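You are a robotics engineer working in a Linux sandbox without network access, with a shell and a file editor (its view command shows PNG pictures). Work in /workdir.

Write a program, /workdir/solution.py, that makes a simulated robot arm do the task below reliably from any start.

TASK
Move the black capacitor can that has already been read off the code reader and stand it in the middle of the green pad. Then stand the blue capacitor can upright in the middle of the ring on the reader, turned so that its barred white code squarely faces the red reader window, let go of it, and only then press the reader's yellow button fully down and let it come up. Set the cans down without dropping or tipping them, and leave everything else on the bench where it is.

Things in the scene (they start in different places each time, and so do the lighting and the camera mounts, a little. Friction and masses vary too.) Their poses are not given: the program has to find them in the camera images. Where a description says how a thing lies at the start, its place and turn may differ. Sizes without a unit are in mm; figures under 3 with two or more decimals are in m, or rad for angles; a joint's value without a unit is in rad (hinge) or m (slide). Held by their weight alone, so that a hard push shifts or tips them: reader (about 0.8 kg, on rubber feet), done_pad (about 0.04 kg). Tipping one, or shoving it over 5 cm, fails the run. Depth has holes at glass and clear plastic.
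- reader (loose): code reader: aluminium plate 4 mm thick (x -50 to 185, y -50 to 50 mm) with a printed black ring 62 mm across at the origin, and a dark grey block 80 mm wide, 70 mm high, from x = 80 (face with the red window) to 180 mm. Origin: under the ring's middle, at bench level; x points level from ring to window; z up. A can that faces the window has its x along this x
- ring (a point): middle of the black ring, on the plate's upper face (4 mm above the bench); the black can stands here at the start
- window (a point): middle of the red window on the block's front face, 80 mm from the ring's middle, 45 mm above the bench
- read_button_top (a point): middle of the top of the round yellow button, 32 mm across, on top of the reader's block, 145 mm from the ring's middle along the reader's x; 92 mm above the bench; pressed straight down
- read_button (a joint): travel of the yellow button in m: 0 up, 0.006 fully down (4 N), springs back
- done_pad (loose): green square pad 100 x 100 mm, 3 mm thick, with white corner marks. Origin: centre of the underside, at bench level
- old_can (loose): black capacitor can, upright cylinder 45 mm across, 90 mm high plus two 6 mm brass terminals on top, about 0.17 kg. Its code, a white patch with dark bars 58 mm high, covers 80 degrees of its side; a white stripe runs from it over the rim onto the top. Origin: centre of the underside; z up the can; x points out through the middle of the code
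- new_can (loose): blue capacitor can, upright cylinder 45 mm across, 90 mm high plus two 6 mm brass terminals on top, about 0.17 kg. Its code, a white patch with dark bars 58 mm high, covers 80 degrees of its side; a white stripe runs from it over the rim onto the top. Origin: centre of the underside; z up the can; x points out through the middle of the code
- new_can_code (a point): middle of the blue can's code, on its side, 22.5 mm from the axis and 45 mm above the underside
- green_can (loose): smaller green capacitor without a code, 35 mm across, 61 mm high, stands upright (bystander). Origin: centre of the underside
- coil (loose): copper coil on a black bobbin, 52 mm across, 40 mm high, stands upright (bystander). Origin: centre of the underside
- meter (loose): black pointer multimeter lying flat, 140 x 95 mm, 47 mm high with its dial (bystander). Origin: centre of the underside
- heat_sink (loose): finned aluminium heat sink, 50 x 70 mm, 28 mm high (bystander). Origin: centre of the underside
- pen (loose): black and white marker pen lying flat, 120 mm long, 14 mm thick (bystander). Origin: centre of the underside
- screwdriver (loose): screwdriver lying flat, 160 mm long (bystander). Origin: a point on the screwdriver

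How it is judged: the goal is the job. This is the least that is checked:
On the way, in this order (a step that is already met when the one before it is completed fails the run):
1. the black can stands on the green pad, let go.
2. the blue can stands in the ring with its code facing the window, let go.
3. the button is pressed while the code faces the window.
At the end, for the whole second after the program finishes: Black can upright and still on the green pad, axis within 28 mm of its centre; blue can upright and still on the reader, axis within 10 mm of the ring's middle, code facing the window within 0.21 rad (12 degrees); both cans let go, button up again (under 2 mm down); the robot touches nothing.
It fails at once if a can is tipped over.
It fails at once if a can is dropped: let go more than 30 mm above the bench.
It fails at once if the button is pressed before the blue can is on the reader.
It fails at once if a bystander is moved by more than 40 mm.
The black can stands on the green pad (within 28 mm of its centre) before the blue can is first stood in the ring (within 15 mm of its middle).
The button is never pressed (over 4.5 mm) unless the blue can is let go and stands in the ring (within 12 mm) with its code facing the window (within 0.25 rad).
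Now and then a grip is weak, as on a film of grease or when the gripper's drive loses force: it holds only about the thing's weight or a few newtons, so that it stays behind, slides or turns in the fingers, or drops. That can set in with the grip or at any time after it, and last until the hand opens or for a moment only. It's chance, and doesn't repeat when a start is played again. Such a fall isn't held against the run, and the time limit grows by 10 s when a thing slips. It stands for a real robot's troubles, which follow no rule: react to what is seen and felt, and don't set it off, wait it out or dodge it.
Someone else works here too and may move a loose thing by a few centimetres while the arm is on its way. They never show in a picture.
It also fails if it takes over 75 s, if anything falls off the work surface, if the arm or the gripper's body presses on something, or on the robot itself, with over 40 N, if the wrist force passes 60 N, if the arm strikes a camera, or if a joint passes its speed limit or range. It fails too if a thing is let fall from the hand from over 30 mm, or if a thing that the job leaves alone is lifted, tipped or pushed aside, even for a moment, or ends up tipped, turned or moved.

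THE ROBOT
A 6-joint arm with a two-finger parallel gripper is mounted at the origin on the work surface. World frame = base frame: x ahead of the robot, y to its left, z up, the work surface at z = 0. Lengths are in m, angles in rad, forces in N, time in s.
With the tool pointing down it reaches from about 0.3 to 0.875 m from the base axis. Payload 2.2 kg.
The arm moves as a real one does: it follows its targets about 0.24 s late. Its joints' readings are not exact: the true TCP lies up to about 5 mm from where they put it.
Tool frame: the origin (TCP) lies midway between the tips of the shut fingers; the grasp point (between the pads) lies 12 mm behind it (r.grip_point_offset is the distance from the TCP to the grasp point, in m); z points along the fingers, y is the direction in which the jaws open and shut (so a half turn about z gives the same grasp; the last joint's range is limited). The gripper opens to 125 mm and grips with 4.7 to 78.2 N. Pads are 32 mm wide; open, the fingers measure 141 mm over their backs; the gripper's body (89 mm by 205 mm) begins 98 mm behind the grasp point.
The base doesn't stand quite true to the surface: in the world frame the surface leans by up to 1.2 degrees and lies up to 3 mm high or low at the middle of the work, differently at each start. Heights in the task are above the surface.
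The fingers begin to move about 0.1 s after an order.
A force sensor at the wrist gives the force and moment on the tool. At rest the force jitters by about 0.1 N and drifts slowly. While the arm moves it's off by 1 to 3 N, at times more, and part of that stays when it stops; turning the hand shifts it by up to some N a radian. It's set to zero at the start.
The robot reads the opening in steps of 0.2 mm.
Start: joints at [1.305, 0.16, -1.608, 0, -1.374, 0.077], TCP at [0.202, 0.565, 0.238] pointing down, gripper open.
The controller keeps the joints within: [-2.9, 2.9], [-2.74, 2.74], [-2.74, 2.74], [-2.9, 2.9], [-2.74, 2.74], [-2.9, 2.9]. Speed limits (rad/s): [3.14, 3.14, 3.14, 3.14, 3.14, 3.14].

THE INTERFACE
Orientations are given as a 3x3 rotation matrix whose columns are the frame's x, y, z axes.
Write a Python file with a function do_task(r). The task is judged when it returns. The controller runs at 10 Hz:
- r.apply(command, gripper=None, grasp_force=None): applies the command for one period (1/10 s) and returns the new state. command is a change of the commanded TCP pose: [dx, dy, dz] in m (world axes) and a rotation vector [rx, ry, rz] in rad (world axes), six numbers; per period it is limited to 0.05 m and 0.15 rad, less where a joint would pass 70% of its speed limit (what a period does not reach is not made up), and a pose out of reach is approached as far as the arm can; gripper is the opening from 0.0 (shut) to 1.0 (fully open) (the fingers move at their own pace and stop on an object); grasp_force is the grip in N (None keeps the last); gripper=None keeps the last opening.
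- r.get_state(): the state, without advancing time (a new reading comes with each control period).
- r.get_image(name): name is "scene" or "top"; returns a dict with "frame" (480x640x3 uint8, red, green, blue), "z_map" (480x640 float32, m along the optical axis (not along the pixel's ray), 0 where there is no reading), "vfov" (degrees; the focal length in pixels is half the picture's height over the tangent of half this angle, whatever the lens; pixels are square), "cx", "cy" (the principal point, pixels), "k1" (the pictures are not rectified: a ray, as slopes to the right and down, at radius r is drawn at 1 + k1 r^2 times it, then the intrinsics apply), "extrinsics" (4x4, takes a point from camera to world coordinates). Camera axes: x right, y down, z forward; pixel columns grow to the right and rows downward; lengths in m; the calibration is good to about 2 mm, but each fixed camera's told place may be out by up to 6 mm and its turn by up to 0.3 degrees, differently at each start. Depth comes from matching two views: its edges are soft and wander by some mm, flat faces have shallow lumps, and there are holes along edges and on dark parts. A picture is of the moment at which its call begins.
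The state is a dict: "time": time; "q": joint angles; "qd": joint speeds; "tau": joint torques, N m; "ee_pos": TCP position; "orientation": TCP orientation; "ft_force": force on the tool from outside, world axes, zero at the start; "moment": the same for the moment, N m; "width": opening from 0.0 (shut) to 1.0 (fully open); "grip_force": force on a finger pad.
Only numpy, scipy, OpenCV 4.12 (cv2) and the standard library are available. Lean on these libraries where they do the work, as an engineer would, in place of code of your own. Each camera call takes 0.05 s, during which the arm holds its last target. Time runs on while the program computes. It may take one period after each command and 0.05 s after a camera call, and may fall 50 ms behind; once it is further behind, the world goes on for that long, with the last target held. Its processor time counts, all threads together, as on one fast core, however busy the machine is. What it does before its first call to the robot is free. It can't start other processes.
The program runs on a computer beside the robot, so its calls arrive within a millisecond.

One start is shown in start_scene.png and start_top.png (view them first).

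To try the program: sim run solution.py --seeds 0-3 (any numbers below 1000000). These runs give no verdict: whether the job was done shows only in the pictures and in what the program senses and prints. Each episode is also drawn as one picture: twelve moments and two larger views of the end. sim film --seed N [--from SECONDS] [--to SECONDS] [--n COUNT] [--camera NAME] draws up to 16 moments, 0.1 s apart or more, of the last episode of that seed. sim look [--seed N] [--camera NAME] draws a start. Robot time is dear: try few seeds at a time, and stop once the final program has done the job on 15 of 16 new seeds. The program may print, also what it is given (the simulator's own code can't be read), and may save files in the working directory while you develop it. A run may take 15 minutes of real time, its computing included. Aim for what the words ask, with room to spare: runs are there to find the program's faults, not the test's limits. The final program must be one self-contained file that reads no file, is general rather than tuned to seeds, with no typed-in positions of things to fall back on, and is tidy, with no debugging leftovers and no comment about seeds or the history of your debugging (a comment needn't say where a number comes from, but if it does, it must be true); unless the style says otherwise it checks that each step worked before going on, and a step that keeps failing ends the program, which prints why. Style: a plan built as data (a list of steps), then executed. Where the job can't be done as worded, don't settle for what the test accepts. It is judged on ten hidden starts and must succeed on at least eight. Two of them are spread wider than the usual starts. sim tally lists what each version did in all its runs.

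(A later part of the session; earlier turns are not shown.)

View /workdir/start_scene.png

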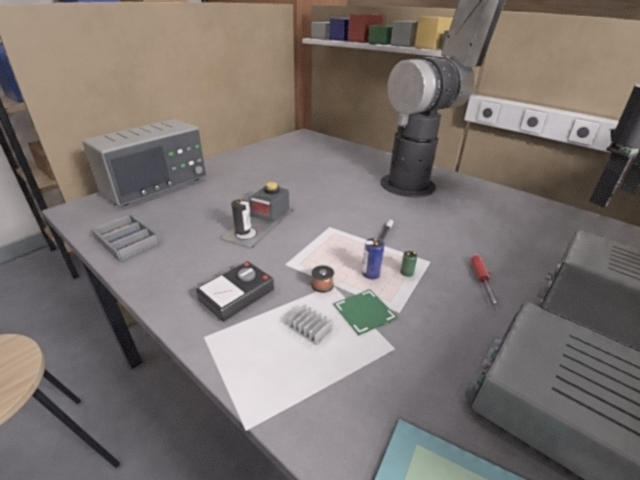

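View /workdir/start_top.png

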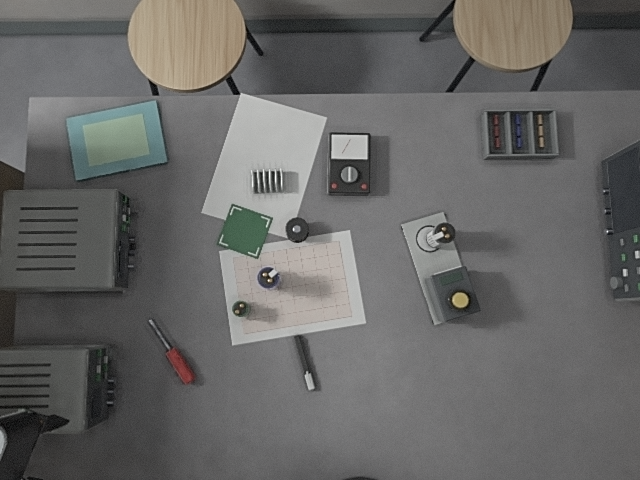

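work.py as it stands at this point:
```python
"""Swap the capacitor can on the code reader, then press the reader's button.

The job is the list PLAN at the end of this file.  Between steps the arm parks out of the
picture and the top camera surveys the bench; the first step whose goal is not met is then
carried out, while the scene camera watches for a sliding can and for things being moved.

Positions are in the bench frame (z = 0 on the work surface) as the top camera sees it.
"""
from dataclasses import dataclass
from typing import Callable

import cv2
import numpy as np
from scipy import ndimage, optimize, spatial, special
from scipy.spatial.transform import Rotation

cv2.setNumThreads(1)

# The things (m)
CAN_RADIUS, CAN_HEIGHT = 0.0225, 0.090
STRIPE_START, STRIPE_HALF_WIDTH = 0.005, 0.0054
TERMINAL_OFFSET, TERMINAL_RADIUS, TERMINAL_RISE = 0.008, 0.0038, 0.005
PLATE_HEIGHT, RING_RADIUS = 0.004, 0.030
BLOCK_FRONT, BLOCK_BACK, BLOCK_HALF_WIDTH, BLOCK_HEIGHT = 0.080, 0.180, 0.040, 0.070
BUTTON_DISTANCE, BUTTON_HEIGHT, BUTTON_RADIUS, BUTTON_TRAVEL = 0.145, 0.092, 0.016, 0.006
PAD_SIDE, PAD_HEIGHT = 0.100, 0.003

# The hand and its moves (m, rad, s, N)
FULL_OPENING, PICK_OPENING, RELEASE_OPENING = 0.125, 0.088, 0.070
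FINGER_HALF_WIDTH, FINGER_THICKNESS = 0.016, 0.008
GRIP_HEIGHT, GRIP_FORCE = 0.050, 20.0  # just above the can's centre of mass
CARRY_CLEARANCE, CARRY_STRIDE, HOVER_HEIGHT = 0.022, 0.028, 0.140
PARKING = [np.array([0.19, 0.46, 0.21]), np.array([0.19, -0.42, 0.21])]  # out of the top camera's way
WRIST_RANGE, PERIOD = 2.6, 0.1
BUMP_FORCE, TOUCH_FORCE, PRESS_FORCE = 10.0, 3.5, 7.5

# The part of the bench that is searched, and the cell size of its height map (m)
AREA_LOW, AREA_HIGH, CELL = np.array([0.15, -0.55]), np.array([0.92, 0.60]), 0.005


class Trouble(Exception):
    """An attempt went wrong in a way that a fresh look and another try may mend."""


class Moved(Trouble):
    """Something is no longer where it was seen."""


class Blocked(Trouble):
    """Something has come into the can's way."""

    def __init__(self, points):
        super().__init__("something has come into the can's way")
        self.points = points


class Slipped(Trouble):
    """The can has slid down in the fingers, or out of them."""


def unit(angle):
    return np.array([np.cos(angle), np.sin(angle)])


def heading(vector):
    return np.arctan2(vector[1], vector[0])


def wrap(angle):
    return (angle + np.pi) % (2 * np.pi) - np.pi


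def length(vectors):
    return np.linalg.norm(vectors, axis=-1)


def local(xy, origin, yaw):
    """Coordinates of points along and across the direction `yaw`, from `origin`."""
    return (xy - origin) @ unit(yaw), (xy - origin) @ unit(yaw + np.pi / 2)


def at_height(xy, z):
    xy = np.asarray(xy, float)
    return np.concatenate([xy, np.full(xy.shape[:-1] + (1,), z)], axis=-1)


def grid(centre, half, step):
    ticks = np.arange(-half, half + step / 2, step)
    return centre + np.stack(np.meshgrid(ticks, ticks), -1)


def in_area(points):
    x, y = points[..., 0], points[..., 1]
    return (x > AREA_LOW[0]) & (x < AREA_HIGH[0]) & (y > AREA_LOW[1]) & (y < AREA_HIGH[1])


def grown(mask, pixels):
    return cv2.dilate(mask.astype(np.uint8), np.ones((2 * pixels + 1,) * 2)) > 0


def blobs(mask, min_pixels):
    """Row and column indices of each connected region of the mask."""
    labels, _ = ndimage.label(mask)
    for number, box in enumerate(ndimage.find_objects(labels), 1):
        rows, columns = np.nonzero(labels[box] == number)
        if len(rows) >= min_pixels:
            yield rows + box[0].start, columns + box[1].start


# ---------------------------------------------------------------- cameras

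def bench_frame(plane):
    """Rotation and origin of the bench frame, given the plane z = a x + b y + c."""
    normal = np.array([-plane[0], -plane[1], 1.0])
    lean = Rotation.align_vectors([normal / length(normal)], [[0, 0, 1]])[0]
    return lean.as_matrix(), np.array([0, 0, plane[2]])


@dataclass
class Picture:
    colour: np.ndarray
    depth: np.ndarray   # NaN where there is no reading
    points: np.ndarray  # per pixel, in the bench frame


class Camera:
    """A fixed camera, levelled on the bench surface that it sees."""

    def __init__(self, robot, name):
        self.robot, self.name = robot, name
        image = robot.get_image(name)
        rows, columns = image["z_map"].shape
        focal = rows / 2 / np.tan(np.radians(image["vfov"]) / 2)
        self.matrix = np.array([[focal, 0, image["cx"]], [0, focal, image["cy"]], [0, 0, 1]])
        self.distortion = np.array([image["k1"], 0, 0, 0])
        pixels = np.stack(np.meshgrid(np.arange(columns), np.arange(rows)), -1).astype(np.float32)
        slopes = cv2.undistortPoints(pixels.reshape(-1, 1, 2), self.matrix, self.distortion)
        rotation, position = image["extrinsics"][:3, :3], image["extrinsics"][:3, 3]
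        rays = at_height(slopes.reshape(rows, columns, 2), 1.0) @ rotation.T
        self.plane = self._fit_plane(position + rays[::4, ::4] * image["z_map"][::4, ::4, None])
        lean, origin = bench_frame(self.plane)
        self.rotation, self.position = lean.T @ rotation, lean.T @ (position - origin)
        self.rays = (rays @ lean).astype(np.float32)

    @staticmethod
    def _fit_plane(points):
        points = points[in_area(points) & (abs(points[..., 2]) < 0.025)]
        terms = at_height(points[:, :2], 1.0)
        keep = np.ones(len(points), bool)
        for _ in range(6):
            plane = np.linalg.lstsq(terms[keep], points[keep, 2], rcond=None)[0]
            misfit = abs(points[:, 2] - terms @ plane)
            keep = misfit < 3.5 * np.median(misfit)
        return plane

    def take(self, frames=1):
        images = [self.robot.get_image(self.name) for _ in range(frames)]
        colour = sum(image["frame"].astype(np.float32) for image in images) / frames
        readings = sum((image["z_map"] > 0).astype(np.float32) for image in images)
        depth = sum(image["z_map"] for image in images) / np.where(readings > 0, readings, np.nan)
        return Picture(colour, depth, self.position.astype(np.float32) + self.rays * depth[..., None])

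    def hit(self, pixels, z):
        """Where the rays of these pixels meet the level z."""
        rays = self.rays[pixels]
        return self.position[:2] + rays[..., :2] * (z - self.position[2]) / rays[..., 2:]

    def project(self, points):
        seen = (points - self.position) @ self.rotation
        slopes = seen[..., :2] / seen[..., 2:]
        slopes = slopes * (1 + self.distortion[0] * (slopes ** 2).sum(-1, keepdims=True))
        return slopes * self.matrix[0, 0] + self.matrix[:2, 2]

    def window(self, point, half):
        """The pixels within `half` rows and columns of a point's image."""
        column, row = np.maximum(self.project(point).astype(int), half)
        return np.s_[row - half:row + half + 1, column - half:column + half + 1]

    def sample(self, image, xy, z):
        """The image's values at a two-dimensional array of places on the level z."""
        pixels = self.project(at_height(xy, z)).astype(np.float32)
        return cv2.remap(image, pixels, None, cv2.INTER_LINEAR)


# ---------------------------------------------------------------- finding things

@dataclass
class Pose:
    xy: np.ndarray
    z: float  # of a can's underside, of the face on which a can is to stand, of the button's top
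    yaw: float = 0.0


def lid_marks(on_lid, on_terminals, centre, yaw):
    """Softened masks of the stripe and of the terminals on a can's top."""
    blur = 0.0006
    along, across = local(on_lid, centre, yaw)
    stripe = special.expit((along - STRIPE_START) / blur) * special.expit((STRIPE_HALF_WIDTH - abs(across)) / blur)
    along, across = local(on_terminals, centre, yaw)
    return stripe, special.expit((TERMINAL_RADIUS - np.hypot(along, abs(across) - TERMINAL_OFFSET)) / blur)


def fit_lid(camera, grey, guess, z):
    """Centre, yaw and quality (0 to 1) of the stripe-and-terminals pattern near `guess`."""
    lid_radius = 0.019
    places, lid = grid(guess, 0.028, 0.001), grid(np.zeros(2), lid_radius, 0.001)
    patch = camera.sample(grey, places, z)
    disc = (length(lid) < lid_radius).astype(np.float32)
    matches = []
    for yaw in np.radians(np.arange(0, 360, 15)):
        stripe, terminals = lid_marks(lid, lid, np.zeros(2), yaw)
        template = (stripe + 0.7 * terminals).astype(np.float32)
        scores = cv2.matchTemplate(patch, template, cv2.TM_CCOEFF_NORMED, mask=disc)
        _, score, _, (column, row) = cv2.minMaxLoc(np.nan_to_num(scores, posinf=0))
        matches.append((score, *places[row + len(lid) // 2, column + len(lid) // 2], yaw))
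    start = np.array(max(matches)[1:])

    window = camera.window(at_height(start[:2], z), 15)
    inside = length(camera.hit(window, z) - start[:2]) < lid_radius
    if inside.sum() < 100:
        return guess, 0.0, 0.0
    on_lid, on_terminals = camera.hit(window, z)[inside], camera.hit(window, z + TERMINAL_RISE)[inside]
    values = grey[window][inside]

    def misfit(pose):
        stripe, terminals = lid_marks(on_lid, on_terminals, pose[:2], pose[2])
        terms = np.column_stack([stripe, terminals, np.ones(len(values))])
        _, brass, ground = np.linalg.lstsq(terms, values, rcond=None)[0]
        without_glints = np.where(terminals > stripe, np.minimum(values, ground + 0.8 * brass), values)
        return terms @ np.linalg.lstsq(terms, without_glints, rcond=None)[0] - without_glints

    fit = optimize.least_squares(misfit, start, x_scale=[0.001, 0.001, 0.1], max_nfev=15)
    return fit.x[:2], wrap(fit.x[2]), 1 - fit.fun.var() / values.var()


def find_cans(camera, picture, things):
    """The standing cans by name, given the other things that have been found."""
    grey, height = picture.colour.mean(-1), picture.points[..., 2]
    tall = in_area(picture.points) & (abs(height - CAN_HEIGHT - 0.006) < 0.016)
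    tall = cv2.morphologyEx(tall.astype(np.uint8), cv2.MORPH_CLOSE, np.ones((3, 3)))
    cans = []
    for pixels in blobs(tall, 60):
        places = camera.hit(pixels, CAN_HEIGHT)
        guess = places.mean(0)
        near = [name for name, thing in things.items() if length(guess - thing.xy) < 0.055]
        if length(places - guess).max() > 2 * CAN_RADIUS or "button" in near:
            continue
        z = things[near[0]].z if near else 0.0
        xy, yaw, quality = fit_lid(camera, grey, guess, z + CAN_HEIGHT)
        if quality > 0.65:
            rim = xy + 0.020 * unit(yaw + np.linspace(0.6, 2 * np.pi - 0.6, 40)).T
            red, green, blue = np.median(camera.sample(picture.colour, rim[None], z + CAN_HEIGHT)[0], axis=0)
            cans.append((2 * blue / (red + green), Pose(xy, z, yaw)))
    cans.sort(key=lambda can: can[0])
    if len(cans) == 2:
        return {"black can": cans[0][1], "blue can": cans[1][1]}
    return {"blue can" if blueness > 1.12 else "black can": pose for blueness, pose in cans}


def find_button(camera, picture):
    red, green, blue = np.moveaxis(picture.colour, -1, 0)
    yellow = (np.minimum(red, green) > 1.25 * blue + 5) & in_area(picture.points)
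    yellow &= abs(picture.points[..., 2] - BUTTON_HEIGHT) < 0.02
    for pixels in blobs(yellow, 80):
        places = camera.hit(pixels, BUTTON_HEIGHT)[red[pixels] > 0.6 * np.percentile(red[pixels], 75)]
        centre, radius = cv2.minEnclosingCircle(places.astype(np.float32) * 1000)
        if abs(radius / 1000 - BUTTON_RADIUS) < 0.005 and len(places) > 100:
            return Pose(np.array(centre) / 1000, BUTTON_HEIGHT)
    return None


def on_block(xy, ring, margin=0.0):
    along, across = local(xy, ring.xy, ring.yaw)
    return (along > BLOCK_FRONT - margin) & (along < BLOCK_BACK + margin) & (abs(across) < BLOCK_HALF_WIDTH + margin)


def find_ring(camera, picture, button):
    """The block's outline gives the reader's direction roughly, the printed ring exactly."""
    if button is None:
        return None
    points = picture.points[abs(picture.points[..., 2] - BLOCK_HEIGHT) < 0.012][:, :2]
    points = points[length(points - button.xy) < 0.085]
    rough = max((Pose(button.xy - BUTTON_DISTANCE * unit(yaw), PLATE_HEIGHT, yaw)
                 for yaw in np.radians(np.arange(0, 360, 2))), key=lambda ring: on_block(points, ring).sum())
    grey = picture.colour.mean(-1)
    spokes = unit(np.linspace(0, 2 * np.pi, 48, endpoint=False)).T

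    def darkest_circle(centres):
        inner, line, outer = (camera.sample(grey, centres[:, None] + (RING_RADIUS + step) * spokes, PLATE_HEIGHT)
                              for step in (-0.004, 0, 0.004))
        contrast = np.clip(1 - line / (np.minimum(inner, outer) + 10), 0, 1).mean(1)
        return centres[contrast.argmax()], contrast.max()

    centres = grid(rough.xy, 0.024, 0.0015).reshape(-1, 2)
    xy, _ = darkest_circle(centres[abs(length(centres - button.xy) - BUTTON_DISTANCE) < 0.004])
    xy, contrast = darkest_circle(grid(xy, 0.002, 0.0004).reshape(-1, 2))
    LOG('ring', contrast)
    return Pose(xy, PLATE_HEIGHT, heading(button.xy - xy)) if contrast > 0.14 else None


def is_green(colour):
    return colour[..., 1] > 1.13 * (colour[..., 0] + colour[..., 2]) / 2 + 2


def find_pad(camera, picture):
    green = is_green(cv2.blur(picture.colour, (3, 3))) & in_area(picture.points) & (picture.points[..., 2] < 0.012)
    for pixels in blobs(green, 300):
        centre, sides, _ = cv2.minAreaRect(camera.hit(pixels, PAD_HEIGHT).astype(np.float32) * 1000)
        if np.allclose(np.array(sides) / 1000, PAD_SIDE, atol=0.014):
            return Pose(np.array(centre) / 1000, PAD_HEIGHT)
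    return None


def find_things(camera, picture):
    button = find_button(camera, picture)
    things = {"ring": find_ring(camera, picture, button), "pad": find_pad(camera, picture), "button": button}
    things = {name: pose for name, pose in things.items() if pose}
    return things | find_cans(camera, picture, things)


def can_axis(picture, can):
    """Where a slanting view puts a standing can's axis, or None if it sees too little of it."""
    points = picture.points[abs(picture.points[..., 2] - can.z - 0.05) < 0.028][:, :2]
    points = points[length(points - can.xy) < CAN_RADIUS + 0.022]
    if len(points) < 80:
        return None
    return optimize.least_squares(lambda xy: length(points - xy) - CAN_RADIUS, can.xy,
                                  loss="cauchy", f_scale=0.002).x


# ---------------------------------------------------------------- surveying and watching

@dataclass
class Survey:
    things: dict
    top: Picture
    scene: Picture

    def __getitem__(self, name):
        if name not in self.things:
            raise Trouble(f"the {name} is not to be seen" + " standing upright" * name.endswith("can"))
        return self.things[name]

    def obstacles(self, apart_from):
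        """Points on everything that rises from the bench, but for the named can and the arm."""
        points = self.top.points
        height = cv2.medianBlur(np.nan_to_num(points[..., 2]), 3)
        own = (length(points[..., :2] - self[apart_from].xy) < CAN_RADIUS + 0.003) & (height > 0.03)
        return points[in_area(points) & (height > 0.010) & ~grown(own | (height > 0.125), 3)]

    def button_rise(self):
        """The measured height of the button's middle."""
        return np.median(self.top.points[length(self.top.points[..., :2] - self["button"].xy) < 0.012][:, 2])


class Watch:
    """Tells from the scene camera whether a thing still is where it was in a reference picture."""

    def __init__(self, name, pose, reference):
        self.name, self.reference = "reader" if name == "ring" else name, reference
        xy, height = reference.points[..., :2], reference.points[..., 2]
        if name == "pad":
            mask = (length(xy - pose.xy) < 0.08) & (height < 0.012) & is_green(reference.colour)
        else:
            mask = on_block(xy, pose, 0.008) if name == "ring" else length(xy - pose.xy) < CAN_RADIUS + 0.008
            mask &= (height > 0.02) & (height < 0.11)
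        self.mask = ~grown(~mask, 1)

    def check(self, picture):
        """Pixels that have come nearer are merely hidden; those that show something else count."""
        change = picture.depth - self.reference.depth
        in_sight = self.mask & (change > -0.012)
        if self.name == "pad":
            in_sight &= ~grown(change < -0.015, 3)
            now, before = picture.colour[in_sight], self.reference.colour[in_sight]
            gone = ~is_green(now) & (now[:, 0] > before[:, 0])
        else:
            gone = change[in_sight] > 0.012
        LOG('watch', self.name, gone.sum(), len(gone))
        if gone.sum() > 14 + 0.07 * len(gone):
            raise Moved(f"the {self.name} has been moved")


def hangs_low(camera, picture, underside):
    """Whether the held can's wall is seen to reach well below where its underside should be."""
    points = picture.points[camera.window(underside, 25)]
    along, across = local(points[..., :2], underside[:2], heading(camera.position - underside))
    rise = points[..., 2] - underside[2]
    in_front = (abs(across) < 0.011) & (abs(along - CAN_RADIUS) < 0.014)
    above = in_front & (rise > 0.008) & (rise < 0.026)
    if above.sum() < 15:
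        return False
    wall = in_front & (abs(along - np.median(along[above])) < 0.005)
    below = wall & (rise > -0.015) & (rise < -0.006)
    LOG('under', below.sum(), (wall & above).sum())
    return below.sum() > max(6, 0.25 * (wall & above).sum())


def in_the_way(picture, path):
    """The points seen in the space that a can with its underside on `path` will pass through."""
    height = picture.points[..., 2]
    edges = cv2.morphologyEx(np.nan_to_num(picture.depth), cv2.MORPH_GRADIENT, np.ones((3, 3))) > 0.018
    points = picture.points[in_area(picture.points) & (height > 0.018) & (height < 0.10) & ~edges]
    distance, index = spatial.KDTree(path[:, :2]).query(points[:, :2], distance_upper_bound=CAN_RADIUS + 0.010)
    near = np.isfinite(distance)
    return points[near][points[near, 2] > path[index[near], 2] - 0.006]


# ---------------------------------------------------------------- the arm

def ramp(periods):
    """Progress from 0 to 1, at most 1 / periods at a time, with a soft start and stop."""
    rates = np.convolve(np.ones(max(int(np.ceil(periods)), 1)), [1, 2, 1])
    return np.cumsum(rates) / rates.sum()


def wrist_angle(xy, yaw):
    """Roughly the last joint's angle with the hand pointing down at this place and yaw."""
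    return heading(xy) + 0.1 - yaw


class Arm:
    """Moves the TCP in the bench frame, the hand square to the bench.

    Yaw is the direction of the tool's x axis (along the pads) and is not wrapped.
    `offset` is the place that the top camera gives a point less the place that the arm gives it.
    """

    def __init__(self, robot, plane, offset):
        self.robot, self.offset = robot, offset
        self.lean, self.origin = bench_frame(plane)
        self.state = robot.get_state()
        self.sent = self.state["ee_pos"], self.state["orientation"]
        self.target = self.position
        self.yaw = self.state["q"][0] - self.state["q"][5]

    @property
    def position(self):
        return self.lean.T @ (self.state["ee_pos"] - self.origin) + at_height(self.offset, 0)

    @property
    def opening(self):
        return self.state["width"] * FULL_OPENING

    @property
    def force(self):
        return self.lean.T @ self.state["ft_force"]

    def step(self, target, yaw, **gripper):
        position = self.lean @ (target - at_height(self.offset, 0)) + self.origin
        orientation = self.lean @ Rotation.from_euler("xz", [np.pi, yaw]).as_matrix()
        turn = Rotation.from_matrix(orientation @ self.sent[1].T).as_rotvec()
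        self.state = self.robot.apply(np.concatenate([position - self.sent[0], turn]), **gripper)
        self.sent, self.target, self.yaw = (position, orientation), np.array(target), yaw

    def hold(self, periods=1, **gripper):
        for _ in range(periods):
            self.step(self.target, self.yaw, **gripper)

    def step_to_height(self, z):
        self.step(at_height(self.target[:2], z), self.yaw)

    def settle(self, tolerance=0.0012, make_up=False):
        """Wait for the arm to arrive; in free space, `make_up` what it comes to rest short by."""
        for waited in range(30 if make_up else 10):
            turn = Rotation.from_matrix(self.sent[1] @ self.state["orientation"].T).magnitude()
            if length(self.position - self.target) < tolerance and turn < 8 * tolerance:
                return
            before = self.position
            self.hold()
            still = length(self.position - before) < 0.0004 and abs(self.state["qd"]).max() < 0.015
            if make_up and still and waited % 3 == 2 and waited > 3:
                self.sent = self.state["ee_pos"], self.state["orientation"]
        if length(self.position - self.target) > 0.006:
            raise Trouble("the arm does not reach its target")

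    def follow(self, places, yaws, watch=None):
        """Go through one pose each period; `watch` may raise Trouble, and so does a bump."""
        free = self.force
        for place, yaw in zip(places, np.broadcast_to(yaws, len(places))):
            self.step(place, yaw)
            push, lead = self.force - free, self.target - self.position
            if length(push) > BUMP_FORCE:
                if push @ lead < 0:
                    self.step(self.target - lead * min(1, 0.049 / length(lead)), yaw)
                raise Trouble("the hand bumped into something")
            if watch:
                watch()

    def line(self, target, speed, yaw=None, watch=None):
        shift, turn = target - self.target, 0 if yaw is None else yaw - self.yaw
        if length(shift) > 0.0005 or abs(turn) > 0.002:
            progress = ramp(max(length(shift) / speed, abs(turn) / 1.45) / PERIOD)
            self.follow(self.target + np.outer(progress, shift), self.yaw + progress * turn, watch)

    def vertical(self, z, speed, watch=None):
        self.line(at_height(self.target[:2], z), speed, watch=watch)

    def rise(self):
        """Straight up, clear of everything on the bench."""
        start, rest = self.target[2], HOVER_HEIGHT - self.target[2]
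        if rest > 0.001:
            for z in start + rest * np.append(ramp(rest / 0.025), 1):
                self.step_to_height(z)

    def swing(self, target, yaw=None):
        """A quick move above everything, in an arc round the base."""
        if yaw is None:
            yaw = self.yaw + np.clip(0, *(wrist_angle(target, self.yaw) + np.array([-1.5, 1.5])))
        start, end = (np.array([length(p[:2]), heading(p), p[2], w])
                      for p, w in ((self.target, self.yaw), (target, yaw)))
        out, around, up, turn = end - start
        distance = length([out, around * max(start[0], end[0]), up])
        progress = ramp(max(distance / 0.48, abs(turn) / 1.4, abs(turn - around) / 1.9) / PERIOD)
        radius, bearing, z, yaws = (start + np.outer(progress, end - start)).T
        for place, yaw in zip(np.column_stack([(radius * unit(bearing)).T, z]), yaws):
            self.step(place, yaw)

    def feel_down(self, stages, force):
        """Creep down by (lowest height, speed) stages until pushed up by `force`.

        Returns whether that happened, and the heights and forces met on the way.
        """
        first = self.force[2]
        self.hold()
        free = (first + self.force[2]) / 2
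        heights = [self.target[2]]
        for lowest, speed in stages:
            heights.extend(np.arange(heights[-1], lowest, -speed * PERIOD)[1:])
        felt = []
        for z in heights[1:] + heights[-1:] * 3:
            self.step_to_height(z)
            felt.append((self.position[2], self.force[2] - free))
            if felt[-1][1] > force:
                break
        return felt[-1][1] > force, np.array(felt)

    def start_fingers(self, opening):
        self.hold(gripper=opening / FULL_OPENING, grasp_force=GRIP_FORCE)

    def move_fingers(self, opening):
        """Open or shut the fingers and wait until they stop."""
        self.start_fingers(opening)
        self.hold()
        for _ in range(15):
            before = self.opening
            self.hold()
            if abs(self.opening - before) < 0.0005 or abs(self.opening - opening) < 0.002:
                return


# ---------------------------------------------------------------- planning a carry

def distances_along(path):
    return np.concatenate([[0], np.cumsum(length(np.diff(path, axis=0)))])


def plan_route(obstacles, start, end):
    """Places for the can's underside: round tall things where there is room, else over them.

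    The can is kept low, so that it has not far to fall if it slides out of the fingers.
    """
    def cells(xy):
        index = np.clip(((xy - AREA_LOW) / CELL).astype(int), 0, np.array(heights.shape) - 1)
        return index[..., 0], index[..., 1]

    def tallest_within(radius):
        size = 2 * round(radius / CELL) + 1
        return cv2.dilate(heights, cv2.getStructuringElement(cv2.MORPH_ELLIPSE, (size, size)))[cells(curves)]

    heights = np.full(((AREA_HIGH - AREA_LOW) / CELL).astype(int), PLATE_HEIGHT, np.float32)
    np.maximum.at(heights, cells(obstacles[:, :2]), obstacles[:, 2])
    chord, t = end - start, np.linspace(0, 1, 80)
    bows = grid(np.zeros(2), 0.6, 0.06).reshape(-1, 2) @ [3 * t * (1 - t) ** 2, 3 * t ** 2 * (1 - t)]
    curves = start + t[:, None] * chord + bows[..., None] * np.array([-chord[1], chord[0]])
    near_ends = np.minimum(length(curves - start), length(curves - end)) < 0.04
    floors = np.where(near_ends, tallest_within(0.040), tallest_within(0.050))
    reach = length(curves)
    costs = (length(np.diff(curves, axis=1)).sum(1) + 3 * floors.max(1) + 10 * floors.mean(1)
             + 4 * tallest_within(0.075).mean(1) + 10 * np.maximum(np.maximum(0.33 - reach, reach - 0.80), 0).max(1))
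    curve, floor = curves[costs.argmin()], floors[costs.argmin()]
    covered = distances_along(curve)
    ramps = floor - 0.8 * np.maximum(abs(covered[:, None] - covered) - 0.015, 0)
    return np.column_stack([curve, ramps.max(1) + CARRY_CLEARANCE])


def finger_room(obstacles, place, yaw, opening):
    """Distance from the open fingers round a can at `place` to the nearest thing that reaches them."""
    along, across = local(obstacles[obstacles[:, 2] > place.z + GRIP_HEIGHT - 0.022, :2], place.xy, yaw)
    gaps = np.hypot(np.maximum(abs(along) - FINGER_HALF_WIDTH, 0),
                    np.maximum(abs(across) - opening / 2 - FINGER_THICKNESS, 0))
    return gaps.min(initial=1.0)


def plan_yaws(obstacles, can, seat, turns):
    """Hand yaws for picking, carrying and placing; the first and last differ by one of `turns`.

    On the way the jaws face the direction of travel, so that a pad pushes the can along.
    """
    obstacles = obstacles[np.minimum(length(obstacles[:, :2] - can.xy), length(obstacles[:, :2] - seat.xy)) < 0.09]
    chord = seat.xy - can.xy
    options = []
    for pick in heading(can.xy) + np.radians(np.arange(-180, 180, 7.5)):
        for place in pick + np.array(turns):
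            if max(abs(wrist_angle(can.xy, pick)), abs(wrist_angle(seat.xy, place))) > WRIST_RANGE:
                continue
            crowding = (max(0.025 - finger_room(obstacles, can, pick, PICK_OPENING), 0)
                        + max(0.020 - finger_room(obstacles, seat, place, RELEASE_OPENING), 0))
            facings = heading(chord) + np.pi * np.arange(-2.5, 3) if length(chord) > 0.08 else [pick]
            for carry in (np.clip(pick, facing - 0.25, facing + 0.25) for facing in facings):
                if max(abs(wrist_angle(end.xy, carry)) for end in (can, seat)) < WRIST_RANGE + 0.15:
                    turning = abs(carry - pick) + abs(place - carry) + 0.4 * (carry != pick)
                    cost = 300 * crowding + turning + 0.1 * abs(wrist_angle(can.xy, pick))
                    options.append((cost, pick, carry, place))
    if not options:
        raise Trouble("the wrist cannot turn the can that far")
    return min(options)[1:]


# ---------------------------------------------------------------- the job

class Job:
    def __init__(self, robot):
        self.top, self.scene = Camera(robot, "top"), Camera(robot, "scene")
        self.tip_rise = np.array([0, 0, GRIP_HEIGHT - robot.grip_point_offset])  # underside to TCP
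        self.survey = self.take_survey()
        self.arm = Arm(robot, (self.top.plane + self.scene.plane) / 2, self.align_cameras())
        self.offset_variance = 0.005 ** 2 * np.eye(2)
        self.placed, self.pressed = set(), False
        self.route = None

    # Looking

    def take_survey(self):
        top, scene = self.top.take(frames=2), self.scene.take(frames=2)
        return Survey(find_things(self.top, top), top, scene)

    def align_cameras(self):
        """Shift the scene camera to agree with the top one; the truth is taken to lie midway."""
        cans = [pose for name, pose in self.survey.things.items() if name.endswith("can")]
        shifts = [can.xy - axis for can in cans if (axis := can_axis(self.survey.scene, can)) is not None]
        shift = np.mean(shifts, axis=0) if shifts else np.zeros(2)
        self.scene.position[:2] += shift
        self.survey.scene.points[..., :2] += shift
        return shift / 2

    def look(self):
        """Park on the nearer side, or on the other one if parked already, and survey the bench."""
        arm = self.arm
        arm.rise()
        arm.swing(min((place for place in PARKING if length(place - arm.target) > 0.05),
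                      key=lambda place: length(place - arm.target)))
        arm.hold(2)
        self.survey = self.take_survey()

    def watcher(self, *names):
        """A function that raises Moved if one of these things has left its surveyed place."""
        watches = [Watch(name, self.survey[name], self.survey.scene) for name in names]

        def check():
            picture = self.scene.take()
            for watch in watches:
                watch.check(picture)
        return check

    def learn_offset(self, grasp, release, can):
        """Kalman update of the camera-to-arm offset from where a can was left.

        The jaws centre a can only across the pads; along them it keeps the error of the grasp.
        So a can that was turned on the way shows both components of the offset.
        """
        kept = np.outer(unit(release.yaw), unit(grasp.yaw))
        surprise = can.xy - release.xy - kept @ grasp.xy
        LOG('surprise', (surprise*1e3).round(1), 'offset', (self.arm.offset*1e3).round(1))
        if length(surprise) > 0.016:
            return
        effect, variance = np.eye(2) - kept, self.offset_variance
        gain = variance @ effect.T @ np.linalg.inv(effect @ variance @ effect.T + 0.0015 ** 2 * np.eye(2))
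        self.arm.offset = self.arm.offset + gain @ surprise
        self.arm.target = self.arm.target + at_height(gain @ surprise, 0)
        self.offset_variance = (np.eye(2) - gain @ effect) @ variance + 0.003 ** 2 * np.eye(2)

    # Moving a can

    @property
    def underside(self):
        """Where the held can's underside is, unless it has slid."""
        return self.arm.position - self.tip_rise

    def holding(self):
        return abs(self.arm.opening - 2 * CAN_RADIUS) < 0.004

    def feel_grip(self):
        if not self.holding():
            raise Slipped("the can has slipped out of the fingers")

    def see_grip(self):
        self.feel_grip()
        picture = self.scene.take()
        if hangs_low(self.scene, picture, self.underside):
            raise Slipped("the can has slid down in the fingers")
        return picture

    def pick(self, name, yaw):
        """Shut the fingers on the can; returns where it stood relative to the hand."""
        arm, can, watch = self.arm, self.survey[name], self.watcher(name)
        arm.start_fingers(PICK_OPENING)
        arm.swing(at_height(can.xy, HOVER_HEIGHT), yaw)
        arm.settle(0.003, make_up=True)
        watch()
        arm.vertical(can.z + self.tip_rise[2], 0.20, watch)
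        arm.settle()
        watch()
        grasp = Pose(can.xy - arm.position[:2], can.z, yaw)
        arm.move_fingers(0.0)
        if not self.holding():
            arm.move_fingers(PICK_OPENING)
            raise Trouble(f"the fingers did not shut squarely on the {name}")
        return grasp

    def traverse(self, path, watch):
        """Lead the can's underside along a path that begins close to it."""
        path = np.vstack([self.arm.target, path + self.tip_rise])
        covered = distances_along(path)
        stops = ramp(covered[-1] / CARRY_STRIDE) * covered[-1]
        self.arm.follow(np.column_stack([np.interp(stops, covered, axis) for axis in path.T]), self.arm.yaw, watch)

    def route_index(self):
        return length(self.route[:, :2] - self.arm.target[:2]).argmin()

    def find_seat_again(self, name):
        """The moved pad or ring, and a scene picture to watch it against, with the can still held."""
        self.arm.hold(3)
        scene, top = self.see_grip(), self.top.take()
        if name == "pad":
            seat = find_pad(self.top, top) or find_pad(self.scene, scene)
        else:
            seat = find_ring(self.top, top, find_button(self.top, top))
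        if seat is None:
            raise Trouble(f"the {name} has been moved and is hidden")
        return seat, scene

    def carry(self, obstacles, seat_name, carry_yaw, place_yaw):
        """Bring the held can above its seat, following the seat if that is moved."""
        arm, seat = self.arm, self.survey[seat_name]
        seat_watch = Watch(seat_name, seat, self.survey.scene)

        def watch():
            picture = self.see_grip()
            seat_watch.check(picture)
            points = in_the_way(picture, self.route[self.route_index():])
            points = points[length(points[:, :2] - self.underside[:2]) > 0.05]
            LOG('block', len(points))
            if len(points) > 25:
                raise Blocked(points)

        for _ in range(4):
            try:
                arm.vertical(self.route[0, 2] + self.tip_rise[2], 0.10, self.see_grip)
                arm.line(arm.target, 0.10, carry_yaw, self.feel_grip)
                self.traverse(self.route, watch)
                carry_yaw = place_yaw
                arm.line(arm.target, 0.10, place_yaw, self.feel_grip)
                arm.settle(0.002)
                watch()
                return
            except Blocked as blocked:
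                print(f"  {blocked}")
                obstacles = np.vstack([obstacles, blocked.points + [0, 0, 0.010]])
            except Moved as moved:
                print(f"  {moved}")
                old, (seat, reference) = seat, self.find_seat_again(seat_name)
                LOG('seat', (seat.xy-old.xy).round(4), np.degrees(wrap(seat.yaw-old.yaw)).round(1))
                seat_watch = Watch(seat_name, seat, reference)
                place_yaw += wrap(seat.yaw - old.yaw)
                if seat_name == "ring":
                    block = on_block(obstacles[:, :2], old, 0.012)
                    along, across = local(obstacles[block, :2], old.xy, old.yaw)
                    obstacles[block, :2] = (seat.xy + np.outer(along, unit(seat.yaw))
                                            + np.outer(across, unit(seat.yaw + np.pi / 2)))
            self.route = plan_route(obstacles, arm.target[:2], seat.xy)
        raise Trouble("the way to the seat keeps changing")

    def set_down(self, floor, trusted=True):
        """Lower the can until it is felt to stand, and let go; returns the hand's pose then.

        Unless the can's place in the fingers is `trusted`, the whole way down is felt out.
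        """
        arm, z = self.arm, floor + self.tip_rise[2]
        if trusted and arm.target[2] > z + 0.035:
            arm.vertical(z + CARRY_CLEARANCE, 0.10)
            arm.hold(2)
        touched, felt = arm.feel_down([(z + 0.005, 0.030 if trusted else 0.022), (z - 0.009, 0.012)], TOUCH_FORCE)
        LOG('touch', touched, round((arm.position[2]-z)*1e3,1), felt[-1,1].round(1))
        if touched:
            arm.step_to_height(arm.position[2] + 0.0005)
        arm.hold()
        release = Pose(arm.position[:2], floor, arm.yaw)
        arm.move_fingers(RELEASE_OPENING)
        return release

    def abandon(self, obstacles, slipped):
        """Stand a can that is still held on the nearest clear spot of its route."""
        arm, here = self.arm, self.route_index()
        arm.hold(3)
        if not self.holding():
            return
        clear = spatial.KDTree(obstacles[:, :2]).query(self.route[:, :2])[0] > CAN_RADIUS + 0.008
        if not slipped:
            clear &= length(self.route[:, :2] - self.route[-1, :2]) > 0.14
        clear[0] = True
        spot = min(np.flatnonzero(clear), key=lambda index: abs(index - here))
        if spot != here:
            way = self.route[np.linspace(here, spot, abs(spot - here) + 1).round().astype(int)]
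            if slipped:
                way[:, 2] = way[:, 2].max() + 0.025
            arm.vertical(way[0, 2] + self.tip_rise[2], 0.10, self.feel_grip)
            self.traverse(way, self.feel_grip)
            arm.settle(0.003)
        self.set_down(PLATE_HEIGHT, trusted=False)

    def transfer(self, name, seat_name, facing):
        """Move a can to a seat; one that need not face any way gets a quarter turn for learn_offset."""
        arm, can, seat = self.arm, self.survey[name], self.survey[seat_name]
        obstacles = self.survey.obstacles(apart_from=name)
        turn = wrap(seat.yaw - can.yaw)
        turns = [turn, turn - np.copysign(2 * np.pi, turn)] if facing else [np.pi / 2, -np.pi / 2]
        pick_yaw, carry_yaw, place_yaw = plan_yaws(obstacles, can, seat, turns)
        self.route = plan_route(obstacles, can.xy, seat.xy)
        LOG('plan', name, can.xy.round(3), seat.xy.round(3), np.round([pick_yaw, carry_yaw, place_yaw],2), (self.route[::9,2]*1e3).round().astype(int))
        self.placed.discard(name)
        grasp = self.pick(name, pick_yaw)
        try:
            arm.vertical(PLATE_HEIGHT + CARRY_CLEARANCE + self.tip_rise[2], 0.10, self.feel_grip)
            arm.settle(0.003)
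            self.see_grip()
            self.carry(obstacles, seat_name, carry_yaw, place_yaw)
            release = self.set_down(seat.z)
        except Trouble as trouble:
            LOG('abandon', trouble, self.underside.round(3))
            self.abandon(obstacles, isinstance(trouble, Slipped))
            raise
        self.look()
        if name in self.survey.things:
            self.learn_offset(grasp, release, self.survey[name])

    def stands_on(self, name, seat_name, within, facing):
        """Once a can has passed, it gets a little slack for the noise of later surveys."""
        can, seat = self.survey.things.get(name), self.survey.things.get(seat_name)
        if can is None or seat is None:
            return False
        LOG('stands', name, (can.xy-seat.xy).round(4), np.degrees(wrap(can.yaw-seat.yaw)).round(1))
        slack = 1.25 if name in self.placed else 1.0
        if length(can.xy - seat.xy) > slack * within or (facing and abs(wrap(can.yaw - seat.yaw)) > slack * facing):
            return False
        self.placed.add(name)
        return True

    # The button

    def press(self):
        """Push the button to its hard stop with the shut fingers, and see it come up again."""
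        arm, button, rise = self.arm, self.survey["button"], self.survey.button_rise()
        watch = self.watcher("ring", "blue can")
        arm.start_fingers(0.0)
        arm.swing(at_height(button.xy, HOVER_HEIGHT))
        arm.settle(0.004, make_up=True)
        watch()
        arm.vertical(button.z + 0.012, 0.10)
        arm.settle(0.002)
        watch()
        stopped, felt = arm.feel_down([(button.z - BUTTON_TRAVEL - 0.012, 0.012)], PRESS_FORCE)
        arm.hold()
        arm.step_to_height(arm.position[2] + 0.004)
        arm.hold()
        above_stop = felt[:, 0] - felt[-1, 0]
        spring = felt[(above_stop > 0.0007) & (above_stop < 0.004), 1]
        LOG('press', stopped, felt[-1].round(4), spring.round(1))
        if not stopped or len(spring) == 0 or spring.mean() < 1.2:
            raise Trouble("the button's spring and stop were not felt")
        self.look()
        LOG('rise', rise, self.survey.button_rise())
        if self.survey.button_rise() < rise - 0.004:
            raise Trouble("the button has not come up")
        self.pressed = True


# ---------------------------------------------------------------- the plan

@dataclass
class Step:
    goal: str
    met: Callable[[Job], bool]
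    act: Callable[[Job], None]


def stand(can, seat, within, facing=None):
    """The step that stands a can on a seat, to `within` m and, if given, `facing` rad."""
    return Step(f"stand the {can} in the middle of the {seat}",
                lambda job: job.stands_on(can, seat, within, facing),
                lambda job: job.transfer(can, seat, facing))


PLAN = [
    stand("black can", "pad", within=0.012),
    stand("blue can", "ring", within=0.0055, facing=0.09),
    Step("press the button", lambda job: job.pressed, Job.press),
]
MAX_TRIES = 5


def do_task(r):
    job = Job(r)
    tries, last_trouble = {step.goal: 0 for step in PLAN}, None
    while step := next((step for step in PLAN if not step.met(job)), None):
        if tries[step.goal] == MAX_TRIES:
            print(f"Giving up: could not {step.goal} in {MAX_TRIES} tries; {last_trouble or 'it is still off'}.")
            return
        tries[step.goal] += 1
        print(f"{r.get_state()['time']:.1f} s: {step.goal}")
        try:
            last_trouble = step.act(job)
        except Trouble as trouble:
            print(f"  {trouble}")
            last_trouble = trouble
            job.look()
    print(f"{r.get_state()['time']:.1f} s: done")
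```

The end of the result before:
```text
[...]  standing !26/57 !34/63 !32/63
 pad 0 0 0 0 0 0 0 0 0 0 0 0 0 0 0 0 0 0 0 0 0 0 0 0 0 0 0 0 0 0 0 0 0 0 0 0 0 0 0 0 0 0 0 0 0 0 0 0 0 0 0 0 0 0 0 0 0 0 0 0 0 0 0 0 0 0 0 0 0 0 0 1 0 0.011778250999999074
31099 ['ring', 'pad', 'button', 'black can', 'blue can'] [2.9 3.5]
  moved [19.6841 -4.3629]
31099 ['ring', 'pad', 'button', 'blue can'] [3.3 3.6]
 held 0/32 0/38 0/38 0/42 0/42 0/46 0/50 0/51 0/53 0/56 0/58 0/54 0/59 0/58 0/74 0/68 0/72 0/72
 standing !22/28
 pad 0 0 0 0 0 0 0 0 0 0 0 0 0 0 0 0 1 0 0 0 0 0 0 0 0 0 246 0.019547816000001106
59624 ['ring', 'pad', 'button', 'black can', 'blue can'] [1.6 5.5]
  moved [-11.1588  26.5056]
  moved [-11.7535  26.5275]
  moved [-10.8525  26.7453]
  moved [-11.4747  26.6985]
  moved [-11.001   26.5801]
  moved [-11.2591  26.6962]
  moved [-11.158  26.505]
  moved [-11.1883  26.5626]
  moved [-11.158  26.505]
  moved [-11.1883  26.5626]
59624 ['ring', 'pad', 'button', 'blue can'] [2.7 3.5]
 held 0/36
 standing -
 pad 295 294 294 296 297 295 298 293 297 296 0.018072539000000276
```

```bash
cd /workdir; mkdir -p old; mv logs/* old/; cat work.py harness.txt > dev.py; sim run dev.py --seeds 2-3 | grep -v drawn;  sim run dev.py --seeds 10-13 | grep -v drawn
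```

```text
seed 2: ran (39.89 s, 1.14 s of it while the program computed)
  peaks (forces smoothed over 0.04 s; joint_speed as a share of its limit): {'wrist_N': 19.73, 'joint_speed': 0.45}; upsets: ['done_pad was moved 19 mm at 9.5 s']
  printed:
        [0.4] stands black can [-0.0503 -0.554 ] -19.2
    0.4 s: stand the black can in the middle of the pad
        [0.4] plan black can [ 0.556 -0.166] [0.606 0.388] [-0.16 -0.16 -1.73] [26 26 26 49 46 26 41 37 26]
      the pad has been moved
        [10.0] seat [ 0.0193 -0.0053] 0.0
        [14.8] touch True -1.5 7.8
        [17.8] surprise [2.5 1.9] offset [5.4 0.5]
        [17.8] stands black can [0.0064 0.0071] -107.4
        [17.8] stands blue can [-0.0105  0.3761] 125.2
    17.8 s: stand the blue can in the middle of the ring
        [17.8] plan blue can [0.536 0.22 ] [ 0.547 -0.156] [ 0.26  0.26 -1.93] [26 26 26 26 26 26 26 26 26]
        [28.5] touch True 1.6 10.6
        [31.5] surprise [-1.1 -1.1] offset [7.4 0.5]
        [31.5] stands black can [0.0064 0.0069] -107.5
        [31.5] stands blue can [-0.0006 -0.0019] 1.3
    31.5 s: press the button
        [35.7] press True [0.0931 8.5795] [2.1 2.9]
        [37.8] rise 0.09213185 0.09208119
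        [37.8] stands black can [0.0062 0.0065] -107.5
        [37.8] stands blue can [-0.0006 -0.0019] 1.4
    37.8 s: done
    log 31099
seed 3: ran (37.98 s, 0.78 s of it while the program computed)
  peaks (forces smoothed over 0.04 s; joint_speed as a share of its limit): {'wrist_N': 22.88, 'joint_speed': 0.49}; upsets: ['done_pad was moved 25 mm at 1.5 s']
  printed:
        [0.4] stands black can [-0.1694 -0.4888] 2.5
    0.4 s: stand the black can in the middle of the pad
        [0.4] plan black can [ 0.45  -0.239] [0.619 0.25 ] [-0.36 -0.36 -1.93] [26 26 26 26 26 26 26 26 26]
      the pad has been moved
        [7.3] seat [-0.0136  0.0207] 0.0
        [13.8] touch True 1.5 6.7
        [17.0] surprise [ 1.2 -2.8] offset [-0.5 -1.4]
        [17.0] stands black can [ 0.0019 -0.0022] -86.1
        [17.0] stands blue can [-0.0557  0.4102] -54.9
    17.0 s: stand the blue can in the middle of the ring
        [17.0] plan blue can [0.411 0.172] [ 0.466 -0.238] [0.4  0.38 1.35] [26 26 26 26 26 26 26 26 26]
        [27.1] touch True -0.0 8.9
        [29.7] surprise [-0.   1.5] offset [-0.2 -5.3]
        [29.7] stands black can [ 0.0019 -0.0022] -86.1
        [29.7] stands blue can [0.0005 0.0014] 1.0
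    29.7 s: press the button
        [34.3] press True [ 0.0848 13.0888] [1.9 2.5 3.4]
        [36.2] rise 0.09132779 0.09130716
        [36.2] stands black can [ 0.0019 -0.0022] -86.1
        [36.2] stands blue can [0.0004 0.0012] 1.0
    36.2 s: done
    log 59624
2 run
seed 10: ran (39.8 s, 1.0 s of it while the program computed)
  peaks (forces smoothed over 0.04 s; joint_speed as a share of its limit): {'wrist_N': 13.87, 'joint_speed': 0.45}
  printed:
        [0.4] stands black can [ 0.0594 -0.4146] -110.8
    0.4 s: stand the black can in the middle of the pad
        [0.4] plan black can [ 0.665 -0.081] [0.605 0.334] [-0.12 -0.11  1.45] [39 52 43 26 26 62 64 29 26]
        [14.2] touch True -1.4 8.2
        [17.2] surprise [1.7 0.7] offset [ 0.2 -1. ]
        [17.2] stands black can [0.003  0.0009] -21.2
        [17.2] stands blue can [-0.0098  0.2067] 111.7
    17.2 s: stand the blue can in the middle of the ring
        [17.2] plan blue can [0.681 0.127] [ 0.691 -0.08 ] [ 0.18  0.18 -1.77] [26 26 26 26 26 26 26 26 26]
        [27.1] touch True 4.4 8.2
        [30.5] surprise [-2.8 -3.6] offset [1.7 0.9]
        [30.5] stands black can [0.0028 0.0004] -21.2
        [30.5] stands blue can [-0.0021 -0.0033] -4.7
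    30.5 s: press the button
        [35.4] press True [0.0903 7.7248] [2.2 3.2 3.7]
        [37.9] rise 0.09241152 0.0921253
        [37.9] stands black can [0.0027 0.0004] -21.3
        [37.9] stands blue can [-0.0021 -0.0033] -5.0
    37.9 s: done
    log 97618
seed 11: ran (39.37 s, 0.92 s of it while the program computed)
  peaks (forces smoothed over 0.04 s; joint_speed as a share of its limit): {'wrist_N': 21.49, 'joint_speed': 0.53}
  printed:
        [0.4] stands black can [-0.0301 -0.3271] 137.3
    0.4 s: stand the black can in the middle of the pad
        [0.4] plan black can [ 0.555 -0.032] [0.585 0.295] [ 0.07  0.07 -1.5 ] [41 66 66 66 66 63 33 26 26]
        [12.4] touch True 0.3 6.2
        [15.4] surprise [-2.8 -5.5] offset [-3.  2.]
        [15.4] stands black can [-0.0022 -0.0052] 46.4
        [15.4] stands blue can [-0.0628  0.2091] -179.8
    15.4 s: stand the blue can in the middle of the ring
        [15.4] plan blue can [0.503 0.177] [ 0.565 -0.032] [ 0.6   0.54 -2.54] [26 29 50 64 64 65 65 65 62]
        [26.9] touch True 0.8 4.6
        [30.2] surprise [-0.5 -1.2] offset [-5.9 -0.2]
        [30.2] stands black can [-0.0022 -0.0053] 46.4
        [30.2] stands blue can [-0.0002 -0.0013] -0.0
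    30.2 s: press the button
        [35.1] press True [ 0.0886 11.8405] [2.2 2.8 3.1]
        [37.5] rise 0.09209299 0.09219134
        [37.5] stands black can [-0.0022 -0.0053] 46.4
        [37.5] stands blue can [-0.0001 -0.0014] 0.1
    37.5 s: done
    log 33539
seed 12: ran (38.5 s, 0.95 s of it while the program computed)
  peaks (forces smoothed over 0.04 s; joint_speed as a share of its limit): {'wrist_N': 20.75, 'joint_speed': 0.57}
  printed:
        [0.4] stands black can [-0.1136 -0.3292] 166.1
    0.4 s: stand the black can in the middle of the pad
        [0.4] plan black can [0.502 0.001] [0.616 0.33 ] [-0.13 -0.13 -1.7 ] [35 35 33 66 66 66 66 63 26]
        [12.5] touch True 0.3 5.1
        [15.5] surprise [2.1 0.7] offset [1.7 2.8]
        [15.5] stands black can [0.0021 0.0014] 75.4
        [15.5] stands blue can [0.0423 0.1459] 138.3
    15.5 s: stand the blue can in the middle of the ring
        [15.5] plan blue can [0.548 0.152] [0.506 0.006] [2.63 2.63 0.21] [32 32 26 26 26 26 26 26 26]
        [26.6] touch True 0.3 12.3
        [29.8] surprise [-3.9  0.6] offset [3.3 1.8]
        [29.8] stands black can [0.0023 0.0014] 75.3
        [29.8] stands blue can [-0.003  0.001] 1.4
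    29.8 s: press the button
        [34.2] press True [0.0955 9.5983] [1.8 3. ]
        [36.6] rise 0.09202075 0.09154135
        [36.6] stands black can [0.0021 0.0014] 75.2
        [36.6] stands blue can [-0.0031  0.0007] 1.4
    36.6 s: done
    log 95208
seed 13: ran (38.83 s, 0.68 s of it while the program computed)
  peaks (forces smoothed over 0.04 s; joint_speed as a share of its limit): {'wrist_N': 16.0, 'joint_speed': 0.54}; upsets: ['done_pad was moved 32 mm at 1.3 s']
  printed:
        [0.4] stands black can [ 0.1319 -0.3798] -132.3
    0.4 s: stand the black can in the middle of the pad
        [0.4] plan black can [ 0.67  -0.014] [0.538 0.366] [ 0.11  0.11 -1.46] [26 26 26 26 35 26 26 26 26]
      the pad has been moved
        [7.1] seat [-0.0176 -0.026 ] 0.0
        [12.9] touch True -0.2 10.6
        [15.7] surprise [2.2 4.1] offset [3.3 0.6]
        [15.7] stands black can [0.0034 0.009 ] 136.5
        [15.7] stands blue can [-0.296   0.2405] -38.6
    15.7 s: stand the blue can in the middle of the ring
        [15.7] plan blue can [0.38  0.231] [ 0.676 -0.009] [0.68 0.68 1.35] [26 26 26 26 26 36 41 33 26]
        [25.8] touch True 0.8 9.8
        [29.3] surprise [-0.7  0.4] offset [5.7 2.1]
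        [29.3] stands black can [0.0033 0.0089] 136.6
        [29.3] stands blue can [-0.0005 -0.0004] 0.2
    29.3 s: press the button
        [34.5] press True [0.0882 7.6725] [2.9 3.2 4.2]
        [37.1] rise 0.0926429 0.09221995
        [37.1] stands black can [0.0034 0.009 ] 136.5
        [37.1] stands blue can [-0.0003 -0.0006] 0.1
    37.1 s: done
    log 47349
4 run
```

```bash
cd /workdir; python3 - <<'E'
s=open('work.py').read()
s=s.replace("arm.vertical(button.z + 0.012, 0.10)","arm.vertical(button.z + 0.020, 0.10)")
s=s.replace("(button.z - BUTTON_TRAVEL - 0.012, 0.012)","(button.z - BUTTON_TRAVEL - 0.014, 0.012)")
s=s.replace("(z + 0.005, 0.030","(z + 0.007, 0.030").replace("place.z + GRIP_HEIGHT - 0.022","place.z + GRIP_HEIGHT - 0.030")
open('work.py','w').write(s)
E
cat > inj.txt <<'E'

# fake alarms, to exercise the recovery branches
_n={'low':0,'rea':0,'way':0,'blue':0}
_hl,_ck,_way=hangs_low,Watch.check,in_the_way
def hangs_low(c,p,u):
    _n['low']+=1
    return _hl(c,p,u) or _n['low']==12
def _check(s,p):
    _ck(s,p)
    if s.name=='reader':
        _n['rea']+=1
        if _n['rea'] in(3,14): raise Moved('FAKE reader moved')
Watch.check=_check
def in_the_way(p,path):
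    _n['way']+=1
    if _n['way']==3: return at_height(grid(path[len(path)//2,:2],.012,.004).reshape(-1,2),.05)
    return _way(p,path)
E
cat work.py harness.txt inj.txt > dev2.py; sim run dev2.py --seeds 11,14 | grep -v 'stands black'
```

```text
seed 11: ran (84.43 s, 1.88 s of it while the program computed)
  peaks (forces smoothed over 0.04 s; joint_speed as a share of its limit): {'wrist_N': 16.93, 'joint_speed': 0.53}
  printed:
    0.4 s: stand the black can in the middle of the pad
        [0.4] plan black can [ 0.555 -0.032] [0.585 0.295] [ 0.07  0.07 -1.5 ] [41 66 66 66 66 63 33 26 26]
      something has come into the can's way
        [7.9] abandon the can has slid down in the fingers [0.573 0.008 0.064]
        [13.7] touch True 1.1 3.7
      the can has slid down in the fingers
    17.1 s: stand the black can in the middle of the pad
        [17.1] plan black can [0.575 0.005] [0.585 0.296] [ 0.66  0.21 -0.91] [61 66 66 65 45 26 26 26 26]
        [29.0] touch True 0.2 9.0
        [32.0] surprise [-0.5 -5.5] offset [-3.  2.]
        [32.0] stands blue can [-0.0629  0.2093] -179.8
    32.0 s: stand the blue can in the middle of the ring
        [32.0] plan blue can [0.502 0.177] [ 0.565 -0.032] [ 0.6   0.54 -2.54] [26 26 40 60 65 65 65 65 60]
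        [36.5] abandon the can has slid down in the fingers [0.503 0.177 0.024]
        [37.4] touch True 17.5 3.7
      the can has slid down in the fingers
        [40.3] stands blue can [-0.0635  0.2082] -179.7
    40.3 s: stand the blue can in the middle of the ring
        [40.3] plan blue can [0.502 0.176] [ 0.565 -0.032] [ 0.6   0.55 -2.55] [26 32 52 65 65 66 66 66 62]
      FAKE reader moved
        [46.0] seat [ 0.0004 -0.0001] -0.1
      FAKE reader moved
        [51.2] abandon the ring has been moved and is hidden [ 0.566 -0.032  0.041]
        [56.5] touch True -3.7 8.7
      the ring has been moved and is hidden
        [60.2] stands blue can [-0.0212  0.1375] 0.5
    60.2 s: stand the blue can in the middle of the ring
        [60.2] plan blue can [0.544 0.106] [ 0.565 -0.032] [-0.46 -0.1  -0.47] [63 65 65 65 65 65 65 64 54]
        [70.7] touch True 0.5 7.6
        [74.0] surprise [ 0.2 -0.5] offset [-5.4 -0.6]
        [74.0] stands blue can [ 0.0002 -0.0002] 0.5
    74.0 s: press the button
        [79.4] press True [0.0887 8.5699] [2.2 3.2 3.6]
        [81.8] rise 0.091557264 0.09239364
        [81.8] stands blue can [ 0.0002 -0.0002] 0.5
    81.8 s: done
    log 33539
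seed 14: stopped at 85.00 s: out of time (85.0 s, 1.75 s of it while the program computed)
  peaks (forces smoothed over 0.04 s; joint_speed as a share of its limit): {'wrist_N': 53.85, 'joint_speed': 0.68}
  printed:
    0.4 s: stand the black can in the middle of the pad
        [0.4] plan black can [ 0.656 -0.069] [0.499 0.415] [ 0.16  0.16 -1.41] [32 26 26 26 26 26 26 26 26]
      something has come into the can's way
        [8.2] abandon the can has slid down in the fingers [ 0.69  -0.024  0.026]
        [10.2] touch True 0.2 4.0
      the can has slid down in the fingers
    13.9 s: stand the black can in the middle of the pad
        [13.9] plan black can [ 0.705 -0.001] [0.499 0.415] [ 0.26  0.26 -1.31] [26 26 26 26 26 26 26 26 26]
        [26.3] touch True -5.4 5.8
        [29.2] surprise [-2.8  2.9] offset [0.3 2.3]
        [29.2] stands blue can [-0.1417  0.2227] 159.1
    29.2 s: stand the blue can in the middle of the ring
        [29.2] plan blue can [0.535 0.169] [ 0.677 -0.053] [ 0.44  0.44 -2.34] [26 26 26 26 26 26 26 26 26]
        [33.8] abandon the can has slid down in the fingers [0.536 0.169 0.024]
        [36.5] touch False -7.8 1.3
      the can has slid down in the fingers
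        [39.5] stands blue can [-0.1421  0.2205] 154.1
    39.5 s: stand the blue can in the middle of the ring
        [39.5] plan blue can [0.535 0.167] [ 0.677 -0.053] [ 0.43  0.43 -2.26] [35 26 26 26 26 26 26 26 26]
      FAKE reader moved
        [45.5] seat [ 0.0001 -0.0001] 0.1
      FAKE reader moved
        [47.5] abandon the ring has been moved and is hidden [ 0.677 -0.052  0.026]
        [51.0] touch True -3.5 5.3
      the ring has been moved and is hidden
    54.5 s: stand the black can in the middle of the pad
        [54.5] plan black can [ 0.75  -0.525] [0.499 0.415] [ 1.35  0.51 -0.22] [137  69  26  26  26  26  26  26  82]
      the hand bumped into something
        [62.8] stands blue can [-0.0889  0.1063] 153.8
    62.8 s: stand the blue can in the middle of the ring
        [62.8] plan blue can [0.588 0.053] [ 0.677 -0.053] [ 0.48  0.48 -2.2 ] [26 26 26 26 26 26 26 26 26]
        [73.2] touch True 1.1 6.3
        [76.7] surprise [ 0.2 -2.4] offset [-2.2  6.3]
        [76.7] stands blue can [ 0.001  -0.0028] 1.8
    76.7 s: press the button
        [81.8] press True [0.0924 8.6649] [2.  3.  3.7]
        [84.2] rise 0.0922907 0.09184575
        [84.2] stands blue can [ 0.0011 -0.0024] 2.1
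    84.2 s: done
    log 58435
seed 11 drawn, picture: /workdir/pics/film_27_11.png
seed 14 drawn, picture: /workdir/pics/film_27_14.png
2 run
```

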